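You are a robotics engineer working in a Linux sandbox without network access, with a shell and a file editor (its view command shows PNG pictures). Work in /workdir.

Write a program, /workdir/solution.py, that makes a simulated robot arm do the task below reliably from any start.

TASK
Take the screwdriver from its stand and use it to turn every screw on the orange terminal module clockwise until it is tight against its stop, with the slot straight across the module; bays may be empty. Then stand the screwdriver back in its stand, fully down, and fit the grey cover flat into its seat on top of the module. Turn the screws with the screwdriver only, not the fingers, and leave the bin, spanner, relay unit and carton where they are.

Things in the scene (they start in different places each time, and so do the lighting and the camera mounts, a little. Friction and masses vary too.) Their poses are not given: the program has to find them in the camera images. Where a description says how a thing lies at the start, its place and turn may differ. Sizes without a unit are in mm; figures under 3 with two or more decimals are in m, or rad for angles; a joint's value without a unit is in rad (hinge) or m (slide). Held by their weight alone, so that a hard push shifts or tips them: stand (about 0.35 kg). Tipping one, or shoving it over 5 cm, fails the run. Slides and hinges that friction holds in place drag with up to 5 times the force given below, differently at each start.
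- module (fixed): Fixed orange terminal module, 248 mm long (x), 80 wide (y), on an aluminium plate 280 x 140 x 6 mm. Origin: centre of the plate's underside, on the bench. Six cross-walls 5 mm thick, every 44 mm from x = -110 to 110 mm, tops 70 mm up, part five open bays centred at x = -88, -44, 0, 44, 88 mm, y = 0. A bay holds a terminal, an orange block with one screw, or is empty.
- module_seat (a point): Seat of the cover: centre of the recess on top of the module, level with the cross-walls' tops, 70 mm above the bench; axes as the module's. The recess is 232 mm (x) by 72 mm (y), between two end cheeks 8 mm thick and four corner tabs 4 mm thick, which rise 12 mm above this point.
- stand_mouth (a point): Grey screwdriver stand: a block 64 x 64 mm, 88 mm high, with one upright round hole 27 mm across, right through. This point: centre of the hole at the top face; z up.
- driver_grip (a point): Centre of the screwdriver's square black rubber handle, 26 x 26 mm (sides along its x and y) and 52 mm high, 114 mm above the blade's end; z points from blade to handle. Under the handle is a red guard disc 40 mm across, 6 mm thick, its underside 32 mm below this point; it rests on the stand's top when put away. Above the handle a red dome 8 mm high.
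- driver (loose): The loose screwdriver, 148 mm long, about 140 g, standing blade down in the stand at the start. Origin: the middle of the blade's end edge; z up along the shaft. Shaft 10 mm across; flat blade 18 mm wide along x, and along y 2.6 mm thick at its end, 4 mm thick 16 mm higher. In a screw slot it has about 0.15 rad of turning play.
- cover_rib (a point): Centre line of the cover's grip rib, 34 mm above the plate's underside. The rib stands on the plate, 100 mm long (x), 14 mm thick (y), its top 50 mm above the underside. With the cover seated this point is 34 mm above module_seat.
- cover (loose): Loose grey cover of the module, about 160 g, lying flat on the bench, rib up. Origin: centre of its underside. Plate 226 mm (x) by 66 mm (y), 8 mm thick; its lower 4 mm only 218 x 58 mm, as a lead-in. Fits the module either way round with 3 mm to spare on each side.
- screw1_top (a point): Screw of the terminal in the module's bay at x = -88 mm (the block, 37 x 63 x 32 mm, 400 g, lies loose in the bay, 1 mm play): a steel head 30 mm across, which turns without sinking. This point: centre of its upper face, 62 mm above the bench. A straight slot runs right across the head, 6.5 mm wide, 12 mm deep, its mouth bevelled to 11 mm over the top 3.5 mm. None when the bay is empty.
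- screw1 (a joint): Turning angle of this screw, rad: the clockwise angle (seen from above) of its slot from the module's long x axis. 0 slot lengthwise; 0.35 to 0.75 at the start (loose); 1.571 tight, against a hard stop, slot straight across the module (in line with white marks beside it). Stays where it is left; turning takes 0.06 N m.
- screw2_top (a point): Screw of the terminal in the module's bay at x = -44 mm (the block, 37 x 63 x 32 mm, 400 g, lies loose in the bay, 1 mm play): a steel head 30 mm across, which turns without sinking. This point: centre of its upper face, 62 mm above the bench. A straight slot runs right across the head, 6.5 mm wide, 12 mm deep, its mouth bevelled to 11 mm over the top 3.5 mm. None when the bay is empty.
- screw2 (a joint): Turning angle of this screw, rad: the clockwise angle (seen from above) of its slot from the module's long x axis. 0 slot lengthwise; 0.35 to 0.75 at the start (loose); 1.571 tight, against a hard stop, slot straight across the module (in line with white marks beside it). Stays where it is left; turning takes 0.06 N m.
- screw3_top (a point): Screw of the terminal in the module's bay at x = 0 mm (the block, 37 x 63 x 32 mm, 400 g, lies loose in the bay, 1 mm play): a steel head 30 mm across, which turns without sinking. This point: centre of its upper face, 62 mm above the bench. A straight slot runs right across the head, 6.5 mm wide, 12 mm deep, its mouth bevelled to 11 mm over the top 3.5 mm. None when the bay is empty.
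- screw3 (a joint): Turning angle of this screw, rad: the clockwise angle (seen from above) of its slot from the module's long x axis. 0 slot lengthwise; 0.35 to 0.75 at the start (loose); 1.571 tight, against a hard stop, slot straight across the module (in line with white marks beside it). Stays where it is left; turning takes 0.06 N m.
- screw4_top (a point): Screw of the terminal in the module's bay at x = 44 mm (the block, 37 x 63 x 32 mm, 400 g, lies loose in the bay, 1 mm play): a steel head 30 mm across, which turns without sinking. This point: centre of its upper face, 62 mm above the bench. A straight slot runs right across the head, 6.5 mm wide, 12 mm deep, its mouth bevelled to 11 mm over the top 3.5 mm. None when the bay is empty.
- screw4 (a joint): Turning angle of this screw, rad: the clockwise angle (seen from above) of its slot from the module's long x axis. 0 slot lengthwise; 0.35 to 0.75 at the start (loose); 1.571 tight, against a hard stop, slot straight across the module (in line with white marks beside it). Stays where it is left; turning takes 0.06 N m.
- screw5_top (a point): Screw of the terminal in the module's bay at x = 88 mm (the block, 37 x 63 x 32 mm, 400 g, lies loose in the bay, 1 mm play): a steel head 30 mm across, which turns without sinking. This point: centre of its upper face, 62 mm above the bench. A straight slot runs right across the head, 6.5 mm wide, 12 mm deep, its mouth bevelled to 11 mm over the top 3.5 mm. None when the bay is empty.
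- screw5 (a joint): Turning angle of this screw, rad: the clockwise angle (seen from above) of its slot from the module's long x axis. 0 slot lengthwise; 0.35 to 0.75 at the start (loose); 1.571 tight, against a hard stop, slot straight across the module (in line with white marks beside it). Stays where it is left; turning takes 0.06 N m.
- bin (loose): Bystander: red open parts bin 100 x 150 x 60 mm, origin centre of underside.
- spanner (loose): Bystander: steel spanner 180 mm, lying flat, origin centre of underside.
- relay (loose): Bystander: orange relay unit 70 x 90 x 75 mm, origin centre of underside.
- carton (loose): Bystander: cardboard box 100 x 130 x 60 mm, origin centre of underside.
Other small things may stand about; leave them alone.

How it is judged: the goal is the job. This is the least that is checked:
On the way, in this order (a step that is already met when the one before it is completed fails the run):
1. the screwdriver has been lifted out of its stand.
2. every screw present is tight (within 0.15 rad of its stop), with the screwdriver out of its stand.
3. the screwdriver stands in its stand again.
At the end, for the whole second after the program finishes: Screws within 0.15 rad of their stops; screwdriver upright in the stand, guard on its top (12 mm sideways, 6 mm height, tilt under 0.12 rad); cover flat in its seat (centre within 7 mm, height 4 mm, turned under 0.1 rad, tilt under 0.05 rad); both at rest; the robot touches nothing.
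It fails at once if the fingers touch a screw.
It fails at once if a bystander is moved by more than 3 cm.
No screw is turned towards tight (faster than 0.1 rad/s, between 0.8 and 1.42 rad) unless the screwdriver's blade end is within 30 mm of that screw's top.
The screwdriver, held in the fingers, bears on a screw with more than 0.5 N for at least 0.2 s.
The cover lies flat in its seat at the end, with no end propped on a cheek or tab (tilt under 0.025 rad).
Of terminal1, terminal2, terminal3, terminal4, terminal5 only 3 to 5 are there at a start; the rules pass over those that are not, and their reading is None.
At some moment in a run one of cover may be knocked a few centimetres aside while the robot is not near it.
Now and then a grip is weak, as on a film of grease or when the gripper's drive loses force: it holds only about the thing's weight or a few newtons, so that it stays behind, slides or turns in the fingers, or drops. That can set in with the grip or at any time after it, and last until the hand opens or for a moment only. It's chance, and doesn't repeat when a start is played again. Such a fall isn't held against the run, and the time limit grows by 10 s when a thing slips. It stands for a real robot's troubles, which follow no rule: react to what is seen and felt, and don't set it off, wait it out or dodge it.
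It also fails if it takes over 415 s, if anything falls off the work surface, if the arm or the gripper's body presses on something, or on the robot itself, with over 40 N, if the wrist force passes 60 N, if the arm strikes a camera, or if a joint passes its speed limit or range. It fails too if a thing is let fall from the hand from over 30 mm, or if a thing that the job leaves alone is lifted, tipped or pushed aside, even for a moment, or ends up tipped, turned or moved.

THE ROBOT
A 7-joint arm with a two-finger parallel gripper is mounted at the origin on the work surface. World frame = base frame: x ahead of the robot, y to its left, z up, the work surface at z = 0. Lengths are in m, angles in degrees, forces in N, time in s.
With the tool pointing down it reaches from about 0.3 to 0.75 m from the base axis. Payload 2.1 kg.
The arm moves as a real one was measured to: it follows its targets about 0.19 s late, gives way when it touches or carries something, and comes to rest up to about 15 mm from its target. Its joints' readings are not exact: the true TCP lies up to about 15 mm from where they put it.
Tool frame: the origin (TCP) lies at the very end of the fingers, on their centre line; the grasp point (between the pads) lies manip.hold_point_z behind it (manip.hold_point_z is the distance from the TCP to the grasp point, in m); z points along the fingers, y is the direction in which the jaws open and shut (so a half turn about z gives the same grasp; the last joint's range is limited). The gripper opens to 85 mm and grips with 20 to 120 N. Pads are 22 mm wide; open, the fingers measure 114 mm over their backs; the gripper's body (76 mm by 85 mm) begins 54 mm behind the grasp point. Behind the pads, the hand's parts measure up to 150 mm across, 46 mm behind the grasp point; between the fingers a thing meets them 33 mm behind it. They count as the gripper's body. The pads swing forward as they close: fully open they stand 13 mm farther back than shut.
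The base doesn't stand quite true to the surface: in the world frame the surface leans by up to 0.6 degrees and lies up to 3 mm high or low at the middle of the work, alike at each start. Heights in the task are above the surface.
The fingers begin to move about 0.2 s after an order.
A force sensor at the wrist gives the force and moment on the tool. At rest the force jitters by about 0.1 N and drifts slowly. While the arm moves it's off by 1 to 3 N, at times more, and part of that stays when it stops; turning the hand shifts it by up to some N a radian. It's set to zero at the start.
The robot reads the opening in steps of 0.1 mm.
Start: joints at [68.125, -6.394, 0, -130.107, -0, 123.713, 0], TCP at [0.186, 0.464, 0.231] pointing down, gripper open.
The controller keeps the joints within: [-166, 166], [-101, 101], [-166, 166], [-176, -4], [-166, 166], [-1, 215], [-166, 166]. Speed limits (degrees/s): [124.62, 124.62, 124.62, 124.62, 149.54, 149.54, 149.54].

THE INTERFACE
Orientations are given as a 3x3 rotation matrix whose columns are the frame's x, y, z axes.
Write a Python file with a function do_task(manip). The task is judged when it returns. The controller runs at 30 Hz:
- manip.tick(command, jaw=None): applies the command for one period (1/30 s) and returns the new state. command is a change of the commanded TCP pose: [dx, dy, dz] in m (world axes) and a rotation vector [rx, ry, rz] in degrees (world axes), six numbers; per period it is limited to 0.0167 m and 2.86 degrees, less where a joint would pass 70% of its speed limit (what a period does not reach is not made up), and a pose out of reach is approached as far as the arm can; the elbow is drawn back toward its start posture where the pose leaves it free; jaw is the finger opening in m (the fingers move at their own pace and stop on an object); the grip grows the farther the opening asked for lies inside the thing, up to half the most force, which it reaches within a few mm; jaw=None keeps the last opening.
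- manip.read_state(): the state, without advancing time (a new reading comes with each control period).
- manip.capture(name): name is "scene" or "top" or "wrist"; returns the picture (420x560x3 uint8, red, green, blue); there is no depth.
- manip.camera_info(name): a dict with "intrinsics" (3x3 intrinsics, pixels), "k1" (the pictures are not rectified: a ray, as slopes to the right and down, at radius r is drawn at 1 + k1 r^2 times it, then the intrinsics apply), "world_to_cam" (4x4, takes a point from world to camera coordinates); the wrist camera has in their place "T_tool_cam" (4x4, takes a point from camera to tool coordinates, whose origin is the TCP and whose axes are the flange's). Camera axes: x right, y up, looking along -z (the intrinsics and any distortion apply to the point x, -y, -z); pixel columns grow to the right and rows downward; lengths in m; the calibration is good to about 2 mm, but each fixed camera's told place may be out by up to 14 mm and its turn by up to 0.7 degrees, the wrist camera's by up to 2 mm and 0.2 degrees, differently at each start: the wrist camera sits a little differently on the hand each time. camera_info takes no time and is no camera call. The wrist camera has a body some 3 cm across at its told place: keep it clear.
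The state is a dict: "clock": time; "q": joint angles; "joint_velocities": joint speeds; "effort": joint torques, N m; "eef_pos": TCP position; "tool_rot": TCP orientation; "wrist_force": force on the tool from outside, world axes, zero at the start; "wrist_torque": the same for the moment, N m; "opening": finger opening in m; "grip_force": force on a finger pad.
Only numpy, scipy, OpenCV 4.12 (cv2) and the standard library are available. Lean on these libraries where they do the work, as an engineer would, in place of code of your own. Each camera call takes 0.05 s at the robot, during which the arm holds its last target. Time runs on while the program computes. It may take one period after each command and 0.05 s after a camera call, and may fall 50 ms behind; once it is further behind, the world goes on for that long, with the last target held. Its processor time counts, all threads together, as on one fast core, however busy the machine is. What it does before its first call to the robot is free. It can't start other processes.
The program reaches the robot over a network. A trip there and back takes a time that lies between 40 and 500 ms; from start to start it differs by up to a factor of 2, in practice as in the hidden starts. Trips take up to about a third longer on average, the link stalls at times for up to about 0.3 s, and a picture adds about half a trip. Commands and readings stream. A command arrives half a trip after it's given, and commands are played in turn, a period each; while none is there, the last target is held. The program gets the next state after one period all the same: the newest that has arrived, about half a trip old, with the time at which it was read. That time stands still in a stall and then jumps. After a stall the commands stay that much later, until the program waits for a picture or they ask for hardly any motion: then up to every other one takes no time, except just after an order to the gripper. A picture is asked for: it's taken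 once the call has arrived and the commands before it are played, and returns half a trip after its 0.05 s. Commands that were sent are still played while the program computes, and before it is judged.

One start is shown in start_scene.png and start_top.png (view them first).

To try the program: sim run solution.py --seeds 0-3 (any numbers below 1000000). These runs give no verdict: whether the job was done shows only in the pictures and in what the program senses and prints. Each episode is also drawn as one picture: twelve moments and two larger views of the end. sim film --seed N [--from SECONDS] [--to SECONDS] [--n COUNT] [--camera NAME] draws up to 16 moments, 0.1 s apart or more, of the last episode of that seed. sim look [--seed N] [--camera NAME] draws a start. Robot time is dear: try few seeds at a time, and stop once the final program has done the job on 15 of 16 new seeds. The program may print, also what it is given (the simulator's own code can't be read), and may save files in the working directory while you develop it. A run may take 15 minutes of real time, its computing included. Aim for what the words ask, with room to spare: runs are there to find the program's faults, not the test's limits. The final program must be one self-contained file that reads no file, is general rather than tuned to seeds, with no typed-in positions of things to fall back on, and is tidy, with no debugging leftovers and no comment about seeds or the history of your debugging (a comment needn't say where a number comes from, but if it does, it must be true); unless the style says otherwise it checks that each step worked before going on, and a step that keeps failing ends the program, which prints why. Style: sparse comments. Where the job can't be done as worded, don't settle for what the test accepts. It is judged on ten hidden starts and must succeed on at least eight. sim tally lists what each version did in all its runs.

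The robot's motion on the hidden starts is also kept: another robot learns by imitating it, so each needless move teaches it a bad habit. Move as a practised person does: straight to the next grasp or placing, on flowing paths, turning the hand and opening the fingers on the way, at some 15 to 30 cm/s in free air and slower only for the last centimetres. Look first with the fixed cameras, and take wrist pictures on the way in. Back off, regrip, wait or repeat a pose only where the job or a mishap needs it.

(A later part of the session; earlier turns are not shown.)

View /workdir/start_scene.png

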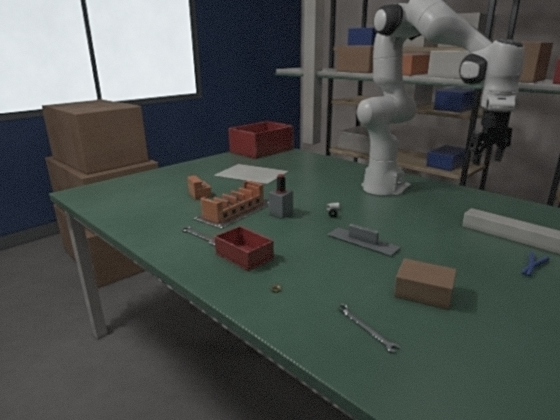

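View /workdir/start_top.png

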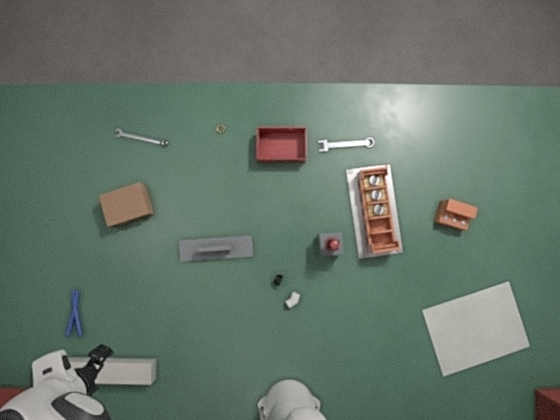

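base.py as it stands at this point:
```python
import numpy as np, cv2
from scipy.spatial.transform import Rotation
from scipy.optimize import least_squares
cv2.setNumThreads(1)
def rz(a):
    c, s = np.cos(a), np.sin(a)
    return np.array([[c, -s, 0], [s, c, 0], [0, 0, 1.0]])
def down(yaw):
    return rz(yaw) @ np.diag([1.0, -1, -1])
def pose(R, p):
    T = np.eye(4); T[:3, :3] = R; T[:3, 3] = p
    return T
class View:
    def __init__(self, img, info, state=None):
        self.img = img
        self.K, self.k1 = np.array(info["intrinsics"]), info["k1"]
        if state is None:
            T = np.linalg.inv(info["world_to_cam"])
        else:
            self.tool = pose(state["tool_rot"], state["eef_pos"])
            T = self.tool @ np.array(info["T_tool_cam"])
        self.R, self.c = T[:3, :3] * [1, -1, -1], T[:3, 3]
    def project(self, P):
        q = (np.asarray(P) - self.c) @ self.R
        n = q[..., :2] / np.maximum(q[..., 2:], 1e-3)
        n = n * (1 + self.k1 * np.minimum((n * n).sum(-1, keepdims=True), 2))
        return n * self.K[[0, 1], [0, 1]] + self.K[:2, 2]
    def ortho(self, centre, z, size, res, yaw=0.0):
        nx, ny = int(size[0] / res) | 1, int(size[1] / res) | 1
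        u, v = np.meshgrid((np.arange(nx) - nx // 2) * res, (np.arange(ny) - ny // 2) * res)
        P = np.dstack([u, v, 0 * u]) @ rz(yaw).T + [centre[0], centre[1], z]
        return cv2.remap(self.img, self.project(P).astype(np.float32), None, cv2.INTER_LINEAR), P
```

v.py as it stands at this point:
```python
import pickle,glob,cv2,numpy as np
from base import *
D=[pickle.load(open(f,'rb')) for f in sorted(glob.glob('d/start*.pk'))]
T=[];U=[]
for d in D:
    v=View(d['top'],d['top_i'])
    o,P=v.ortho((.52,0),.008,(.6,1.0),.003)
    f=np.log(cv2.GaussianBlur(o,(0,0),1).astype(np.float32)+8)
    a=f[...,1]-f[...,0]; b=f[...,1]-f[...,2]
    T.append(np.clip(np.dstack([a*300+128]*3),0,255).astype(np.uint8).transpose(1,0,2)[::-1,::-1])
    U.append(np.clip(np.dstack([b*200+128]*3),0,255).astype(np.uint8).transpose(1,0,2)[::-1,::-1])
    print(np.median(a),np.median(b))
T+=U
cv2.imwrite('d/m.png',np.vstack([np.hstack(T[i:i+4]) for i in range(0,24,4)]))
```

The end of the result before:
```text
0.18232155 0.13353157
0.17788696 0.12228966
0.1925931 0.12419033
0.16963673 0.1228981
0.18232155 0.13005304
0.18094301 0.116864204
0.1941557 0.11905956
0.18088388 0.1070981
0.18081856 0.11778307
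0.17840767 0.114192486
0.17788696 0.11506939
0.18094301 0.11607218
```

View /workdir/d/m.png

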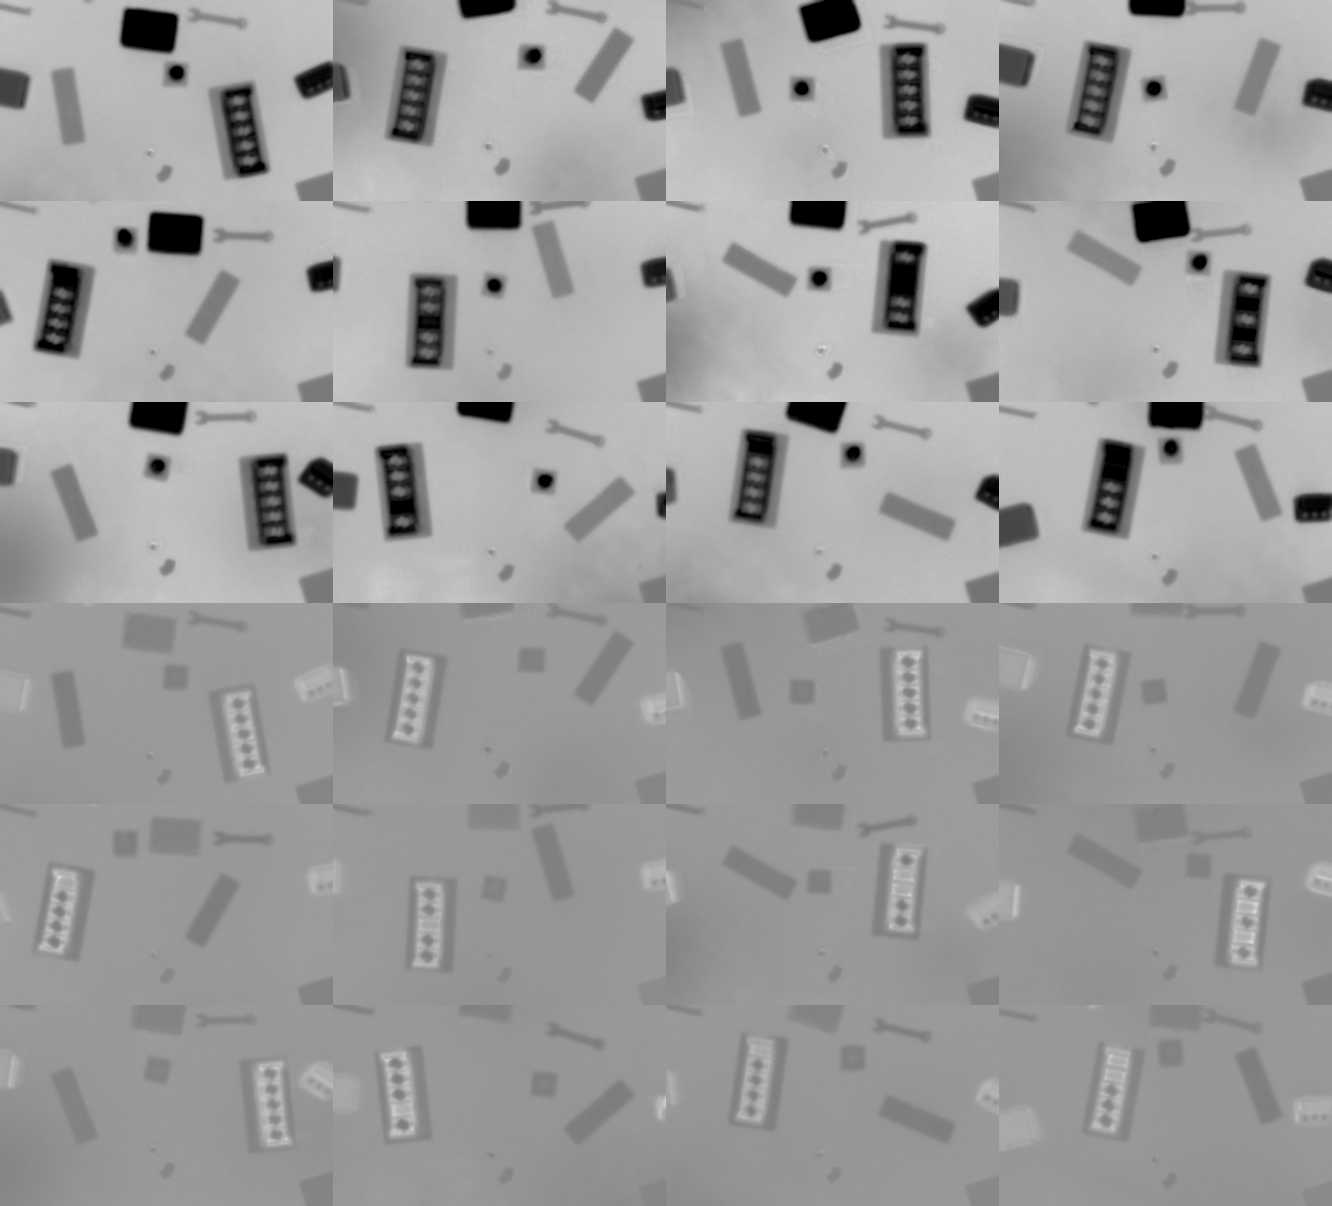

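```bash
cd /workdir; cat >> base.py <<'E'
def chroma(img, blur=0.8):
    f = np.log(cv2.GaussianBlur(img.astype(np.float32), (0, 0), blur) + 8)
    return f[..., 1] - f[..., 0], f[..., 1] - f[..., 2]
def best_rect(f, P, size, ring, yaws):
    res = np.linalg.norm(P[0, 1] - P[0, 0]); best = (-9,)
    for a in yaws:
        n = int(np.hypot(*size) / 2 / res + ring / res) + 1
        u, v = np.meshgrid(np.arange(-n, n + 1) * res, np.arange(-n, n + 1) * res)
        d = np.maximum(abs(u * np.cos(a) + v * np.sin(a)) - size[0] / 2, abs(v * np.cos(a) - u * np.sin(a)) - size[1] / 2)
        i = np.clip(.5 - d / res, 0, 1); o = np.clip(.5 - (d - ring) / res, 0, 1) - i
        s = cv2.filter2D(f, -1, (i / i.sum() - o / o.sum()).astype(np.float32), borderType=cv2.BORDER_CONSTANT)
        k = np.unravel_index(s.argmax(), s.shape)
        if s[k] > best[0]: best = (s[k], P[k], a)
    return best
def survey(v):
    o, P = v.ortho((.52, 0), .065, (.7, 1.1), .004); a, b = chroma(o)
    m = best_rect(np.clip(-a / .2, 0, 1) * np.clip((b - .05) / .1, 0, 1), P, (.248, .08), .02, np.radians(np.arange(-90, 90, 3)))
    o, P = v.ortho((.52, 0), .008, (.7, 1.1), .004); a, b = chroma(o)
    c = best_rect(np.clip((.16 - a) / .12, 0, 1) * np.clip((a + .15) / .08, 0, 1), P, (.226, .066), .015, np.radians(np.arange(-90, 90, 3)))
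    o, P = v.ortho((.52, 0), .12, (.7, 1.1), .004); a, b = chroma(o)
    s = best_rect(np.clip(-a / .3, 0, 1) * np.clip((.2 - b) / .08, 0, 1), P, (.034, .034), .02, [0])
    return m, c, s
E
cat > v.py <<'E'
import pickle,glob,cv2,numpy as np,time
from base import *
np.set_printoptions(precision=3,suppress=True)
D=[pickle.load(open(f,'rb')) for f in sorted(glob.glob('d/start*.pk'))]
for d in D:
    v=View(d['top'],d['top_i']);t=time.time()
    print(*[f'{s:.2f} {p[:2]} {a:.2f} |' for s,p,a in survey(v)],time.time()-t)
E
python3 v.py
cat base.py - > probe1.py <<'E'
import pickle,time
def do_task(m):
    np.set_printoptions(precision=4,suppress=True)
    s=m.read_state(); L=[]; pics=[]
    cp=s['eef_pos'].copy(); cR=s['tool_rot'].copy()
    def tick(p,R,jaw=None):
        nonlocal cp,cR,s
        s=m.tick(list(p-cp)+list(np.degrees(Rotation.from_matrix(R@cR.T).as_rotvec())),jaw); cp,cR=p,R
        L.append((cp,cR,s))
    def move(p,yaw,T,jaw=None,hold=20):
        p0,R0=cp,cR; rv=Rotation.from_matrix(down(yaw)@R0.T).as_rotvec(); n=int(T*30)
        for i in range(1,n+1):
            u=i/n;u=u*u*(3-2*u)
            tick(p0+(np.array(p)-p0)*u,Rotation.from_rotvec(rv*u).as_matrix()@R0,jaw)
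        for i in range(hold): tick(cp,cR,jaw)
        print('move',np.array(p),'err',(s['eef_pos']-cp)*1000,np.degrees(Rotation.from_matrix(s['tool_rot']@cR.T).as_rotvec()),s['wrist_force'],s['opening'],s['grip_force'])
    def pic(n='wrist'):
        nonlocal s
        im=m.capture(n); s=m.read_state(); pics.append((n,im,m.camera_info(n),s)); return View(im,m.camera_info(n),s if n=='wrist' else None)
    M,C,S=survey(pic('top'))
    print(M,C,S)
    move([*C[1][:2],.2],(C[2]+np.pi/2)%np.pi-np.pi/2,2.5);pic()
    move([*C[1][:2],.11],(C[2]+np.pi/2)%np.pi-np.pi/2,1);pic()
    move([*C[1][:2],.25],0,1)
    move([*M[1][:2],.25],M[2],2.5);pic()
    move([*M[1][:2],.17],M[2],1);pic()
    move([*M[1][:2],.17],M[2]+1,1.5);pic()
    move([*M[1][:2],.17],M[2]-1,2.5);pic()
    move([*M[1][:2],.25],0,1.5)
    move([*S[1][:2],.25],0,2);pic()
    move([*S[1][:2],.19],0,1);pic()
    for d in ([.002,0,0],[.002,0,0],[-.002,0,0],[-.002,0,0],[0,.002,0],[0,.002,0],[0,-.002,0],[0,-.002,0],[0,0,.002],[0,0,.002],[0,0,-.002],[0,0,-.002]):
        move(cp+d,0,.1)
    pickle.dump((L,pics),open(f'/workdir/d/p1_{time.time():.2f}.pk','wb'))
E
sim run probe1.py --seeds 0-1
```

```text
0.71 [ 0.428 -0.216] 0.21 | 0.81 [0.5   0.296] 0.16 | 0.83 [ 0.592 -0.024] 0.00 | 0.57086181640625
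0.72 [0.532 0.244] -0.16 | 0.83 [ 0.624 -0.312] -0.58 | 0.80 [ 0.64  -0.088] 0.00 | 0.5318343639373779
0.64 [ 0.548 -0.216] 0.05 | 0.77 [0.588 0.276] 0.26 | 0.83 [0.552 0.088] 0.00 | 0.5655336380004883
0.71 [0.548 0.196] -0.21 | 0.74 [ 0.592 -0.276] -0.37 | 0.84 [0.552 0.032] 0.00 | 0.6008439064025879
0.72 [0.496 0.304] -0.16 | 0.81 [ 0.504 -0.14 ] -0.52 | 0.79 [0.692 0.116] 0.00 | 0.5542638301849365
0.73 [0.46 0.2 ] -0.05 | 0.80 [ 0.644 -0.16 ] 0.31 | 0.84 [0.564 0.016] 0.00 | 0.5360078811645508
0.78 [ 0.564 -0.2  ] -0.10 | 0.87 [0.616 0.22 ] 1.05 | 0.84 [0.58 0.04] 0.00 | 0.5385534763336182
0.77 [ 0.464 -0.228] -0.10 | 0.82 [0.652 0.184] 1.05 | 0.83 [ 0.624 -0.092] 0.00 | 0.555588960647583
0.66 [ 0.524 -0.296] 0.10 | 0.69 [0.52  0.276] 0.37 | 0.81 [0.616 0.028] 0.00 | 0.5512919425964355
0.69 [0.552 0.284] 0.10 | 0.73 [ 0.5 -0.3] -0.84 | 0.82 [ 0.576 -0.12 ] 0.00 | 0.5971965789794922
0.73 [0.596 0.216] -0.16 | 0.77 [ 0.48  -0.252] 1.15 | 0.81 [ 0.656 -0.056] 0.00 | 0.5611419677734375
0.74 [0.564 0.152] -0.21 | 0.84 [ 0.58 -0.28] 0.37 | 0.81 [ 0.668 -0.012] 0.00 | 0.5759119987487793
seed 0: ran (40.18 s, 0.27 s of it while the program computed)
  peaks (forces smoothed over 0.04 s; joint_speed as a share of its limit): {'wrist_N': 1.38, 'joint_speed': 0.45}
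  printed:
    (np.float32(0.709401), array([0.548, 0.196, 0.065]), np.float64(-0.20943951023931956)) (np.float32(0.7356429), array([ 0.592, -0.276,  0.008]), np.float64(-0.3665191429188092)) (np.float32(0.8369895), array([0.552, 0.032, 0.12 ]), 0)
    move [ 0.592 -0.276  0.2  ] err [-6.823  -0.8239 -2.9809] [-1.0677 -0.172   1.1248] [ 0.8433 -1.2534 -0.3905] 0.085347 0.0
    move [ 0.592 -0.276  0.11 ] err [-0.5291  4.9595 -1.2053] [1.0835 0.3192 0.6505] [ 0.6586 -0.7751  0.096 ] 0.085347 0.0
    move [ 0.592 -0.276  0.25 ] err [ 3.6039  4.9659 -2.6213] [ 0.5107 -1.0388 -1.1992] [ 0.6159 -0.725  -0.261 ] 0.085347 0.0
    move [0.548 0.196 0.25 ] err [-10.4242   1.4487  -0.6415] [0.8658 0.9142 0.8025] [ 0.4595 -0.5674  0.2069] 0.085347 0.0
    move [0.548 0.196 0.17 ] err [-3.4153  1.8933  0.2509] [0.8769 1.308  0.4953] [ 0.0827 -0.6425  0.2573] 0.085347 0.0
    move [0.548 0.196 0.17 ] err [-3.2902  3.7751  0.2838] [ 0.5118  1.0408 -1.4266] [ 0.0918  0.0568 -0.1136] 0.085347 0.0
    move [0.548 0.196 0.17 ] err [-0.3757 -4.3905 -0.0268] [-1.148   0.4658  1.6007] [ 0.4808 -1.3584 -0.2374] 0.085347 0.0
    move [0.548 0.196 0.25 ] err [ 1.6372  1.911  -6.4993] [ 0.0006 -0.4817 -1.1589] [ 0.7549 -0.4425 -0.1124] 0.085347 0.0
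    move [0.552 0.032 0.25 ] err [ 5.8831  1.4745 -3.5117] [-0.5016  0.3084 -0.6446] [ 0.6865 -0.6106  0.1758] 0.085347 0.0
    move [0.552 0.032 0.19 ] err [-2.5019  0.5678  2.8155] [-0.5887  0.7897 -0.5722] [ 0.2437 -0.5781 -0.1872] 0.085347 0.0
    move [0.554 0.032 0.19 ] err [-3.8399  0.6795  0.8318] [-0.5187  0.7268 -0.5796] [ 0.6326 -0.5669  0.0391] 0.085347 0.0
    move [0.556 0.032 0.19 ] err [-5.6831  0.7447  0.8609] [-0.4797  0.6977 -0.5826] [ 0.6327 -0.4599  0.1856] 0.085347 0.0
    move [0.554 0.032 0.19 ] err [-3.5693  0.811   0.888 ] [-0.4426  0.6769 -0.5853] [ 0.7488 -0.5487  0.1913] 0.085347 0.0
    move [0.552 0.032 0.19 ] err [-1.5887  1.0186  0.8735] [-0.4136  0.6805 -0.5712] [ 0.717  -0.5806  0.1103] 0.085347 0.0
    move [0.552 0.034 0.19 ] err [-1.7106  0.8846  0.8559] [-0.3805  0.6838 -0.3859] [ 0.5963 -0.3281  0.347 ] 0.085347 0.0
    move [0.552 0.036 0.19 ] err [-1.8226  0.6331  0.8609] [-0.3602  0.6843 -0.2098] [ 0.6556 -0.5163  0.2151] 0.085347 0.0
    move [0.552 0.034 0.19 ] err [-1.7314  1.2544  0.8633] [-0.3573  0.6848 -0.353 ] [ 0.5445 -0.5275  0.1884] 0.085347 0.0
    move [0.552 0.032 0.19 ] err [-1.6171  1.4848  0.8667] [-0.3558  0.6846 -0.5377] [ 0.6343 -0.6467  0.0839] 0.085347 0.0
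    move [0.552 0.032 0.192] err [-1.604   1.2433 -1.141 ] [-0.3551  0.6859 -0.5625] [ 0.6374 -0.6535  0.0624] 0.085347 0.0
    move [0.552 0.032 0.194] err [-1.6062  1.2837 -3.1369] [-0.3501  0.6854 -0.5595] [ 0.723  -0.6183  0.0348] 0.085347 0.0
    move [0.552 0.032 0.192] err [-1.6077  1.2833 -1.1443] [-0.3453  0.6864 -0.5612] [ 0.6511 -0.6152  0.0742] 0.085347 0.0
    move [0.552 0.032 0.19 ] err [-1.6026  1.2853  0.8659] [-0.3424  0.6856 -0.5614] [ 0.6952 -0.6591  0.1068] 0.085347 0.0
seed 1: ran (37.96 s, 0.24 s of it while the program computed)
  peaks (forces smoothed over 0.04 s; joint_speed as a share of its limit): {'wrist_N': 1.2, 'joint_speed': 0.45}
  printed:
    (np.float32(0.7091535), array([ 0.428, -0.216,  0.065]), np.float64(0.20943951023931956)) (np.float32(0.81390566), array([0.5  , 0.296, 0.008]), np.float64(0.15707963267948966)) (np.float32(0.8333283), array([ 0.592, -0.024,  0.12 ]), 0)
    move [0.5   0.296 0.2  ] err [-2.2307 -6.9037 -1.2356] [-0.7189 -0.6204  1.3436] [-0.5311  0.0889 -0.4172] 0.085347 0.0
    move [0.5   0.296 0.11 ] err [ 0.2251 -5.1808 -0.1103] [-1.3188  0.2562  1.2217] [-0.5441  0.0406 -0.0038] 0.085347 0.0
    move [0.5   0.296 0.25 ] err [ 0.8605  0.9722 -3.2426] [ 0.7065 -0.2296  0.9114] [-0.3621  0.098   0.0029] 0.085347 0.0
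    move [ 0.428 -0.216  0.25 ] err [-6.0094  4.7594 -1.1451] [ 0.1642  0.4569 -0.5125] [-0.3773  0.316   0.1084] 0.085347 0.0
    move [ 0.428 -0.216  0.17 ] err [-2.1372 -0.8021  1.157 ] [-0.7662  1.1937 -0.1937] [-0.4364 -0.0456  0.0797] 0.085347 0.0
    move [ 0.428 -0.216  0.17 ] err [-1.8766 -0.6463  1.7724] [-0.7216  1.1021 -0.3317] [-0.1412  0.1033 -0.2563] 0.085347 0.0
    move [ 0.428 -0.216  0.17 ] err [-2.441  -1.8919  2.1492] [-0.5433  1.0057  1.5686] [-0.6838  0.2907 -0.0174] 0.085347 0.0
    move [ 0.428 -0.216  0.25 ] err [ 1.605  -3.0004 -6.4682] [-1.0233  0.0122 -0.6058] [-0.606   0.0846 -0.1552] 0.085347 0.0
    move [ 0.592 -0.024  0.25 ] err [-2.5599  0.4799 -2.6693] [ 0.3858 -0.7407  0.8937] [-0.4753  0.1693 -0.2774] 0.085347 0.0
    move [ 0.592 -0.024  0.19 ] err [-1.4479 -0.1394  0.5535] [0.4239 0.7913 0.8059] [-0.5915 -0.0633 -0.0242] 0.085347 0.0
    move [ 0.594 -0.024  0.19 ] err [-3.2162 -0.6641  0.4932] [0.2135 0.7572 0.8046] [-0.4979  0.0518 -0.0638] 0.085347 0.0
    move [ 0.596 -0.024  0.19 ] err [-5.0442 -1.0185  0.4573] [0.0656 0.7305 0.8057] [-0.5428 -0.0582 -0.1211] 0.085347 0.0
    move [ 0.594 -0.024  0.19 ] err [-3.0546 -1.4322  0.4145] [-0.0467  0.7371  0.7924] [-0.4204  0.1135 -0.0376] 0.085347 0.0
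    move [ 0.592 -0.024  0.19 ] err [-1.0722 -1.722   0.3893] [-0.1256  0.7435  0.7822] [-0.4536  0.2474 -0.1127] 0.085347 0.0
    move [ 0.592 -0.022  0.19 ] err [-0.9999 -1.7414  0.3692] [-0.1763  0.7484  0.9857] [-0.4551  0.066  -0.1409] 0.085347 0.0
    move [ 0.592 -0.02   0.19 ] err [-0.9295 -1.9876  0.3623] [-0.2137  0.7498  1.1391] [-0.7371  0.0763  0.0537] 0.085347 0.0
    move [ 0.592 -0.022  0.19 ] err [-1.0305 -2.3943  0.3374] [-0.2736  0.7556  0.9196] [-0.7063  0.2103  0.2022] 0.085347 0.0
    move [ 0.592 -0.024  0.19 ] err [-1.1053 -2.2483  0.3405] [-0.3155  0.758   0.749 ] [-0.6845  0.1634  0.2153] 0.085347 0.0
    move [ 0.592 -0.024  0.192] err [-1.1099 -2.2312 -1.6613] [-0.3183  0.7586  0.7529] [-0.8255  0.0319  0.199 ] 0.085347 0.0
    move [ 0.592 -0.024  0.194] err [-1.1121 -2.2521 -3.6619] [-0.3288  0.7592  0.7527] [-0.7196  0.1024  0.1669] 0.085347 0.0
    move [ 0.592 -0.024  0.192] err [-1.1138 -2.2839 -1.6654] [-0.3375  0.7599  0.7516] [-0.8268  0.0918  0.2552] 0.085347 0.0
    move [ 0.592 -0.024  0.19 ] err [-1.1144 -2.3164  0.3329] [-0.3446  0.7604  0.7501] [-0.8719  0.1066  0.2441] 0.085347 0.0
seed 0 drawn, picture: /workdir/pics/film_14_0.png
seed 1 drawn, picture: /workdir/pics/film_14_1.png
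2 run
```

```bash
cd /workdir; cat > plot.py <<'E'
import numpy as np,cv2
def plot(fn,t,panels,W=1700,H=200):
    out=[]
    cols=[(0,0,220),(0,150,0),(220,0,0),(0,160,220),(180,0,180),(160,160,0),(0,0,0)]
    for name,Y in panels:
        Y=np.asarray(Y,float).reshape(len(t),-1); im=np.full((H,W,3),255,np.uint8)
        lo,hi=np.nanmin(Y),np.nanmax(Y)+1e-9
        X=((t-t[0])/(t[-1]-t[0])*(W-70)+60)
        fy=lambda y:(H-10-(y-lo)/(hi-lo)*(H-25))
        st=10**np.floor(np.log10((hi-lo)/2)); st*=[1,2,5][int((hi-lo)/st>7)+int((hi-lo)/st>14)]
        for y in np.arange(np.ceil(lo/st)*st,hi,st):
            cv2.line(im,(60,int(fy(y))),(W,int(fy(y))),(225,225,225)); cv2.putText(im,f'{y:.4g}',(2,int(fy(y))+4),0,.4,(0,0,0))
        for s in np.arange(np.ceil(t[0]),t[-1],1 if t[-1]-t[0]<50 else 5):
            x=int(np.interp(s,t,X)); cv2.line(im,(x,0),(x,H),(225,225,225)); cv2.putText(im,f'{s:.0f}',(x,H-2),0,.35,(0,0,0))
        for k in range(Y.shape[1]): cv2.polylines(im,[(np.c_[X,fy(Y[:,k])]*16).astype(np.int32)],False,cols[k%7],1,cv2.LINE_AA,4)
        cv2.putText(im,name,(70,14),0,.5,(0,0,0)); im[-1]=0; out.append(im)
    cv2.imwrite(fn,np.vstack(out))
E
cat > v.py <<'E'
import pickle,glob,cv2,numpy as np,time
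from base import *
from plot import plot
L,pics=pickle.load(open(sorted(glob.glob('d/p1_*.pk'))[0],'rb'))
T=[p[1][...,::-1] for p in pics[1:]]; T.append(T[0]*0)
cv2.imwrite('d/m.png',np.vstack([np.hstack(T[i:i+3]) for i in range(0,9,3)]))
t=np.array([l[2]['clock'] for l in L]);g=lambda k:np.array([l[2][k] for l in L])
cp=np.array([l[0] for l in L])
plot('d/m2.png',t,[('pos',np.c_[g('eef_pos'),cp]),('err',np.clip((g('eef_pos')-cp)*1e3,-15,15)),('rot',np.clip([np.degrees(Rotation.from_matrix(l[2]['tool_rot']@l[1].T).as_rotvec()) for l in L],-3,3)),('F',g('wrist_force')),('T',g('wrist_torque')),('qd',np.clip(g('joint_velocities'),-5,5))])
E
python3 v.py
```

View /workdir/d/m.png

View /workdir/d/m2.png

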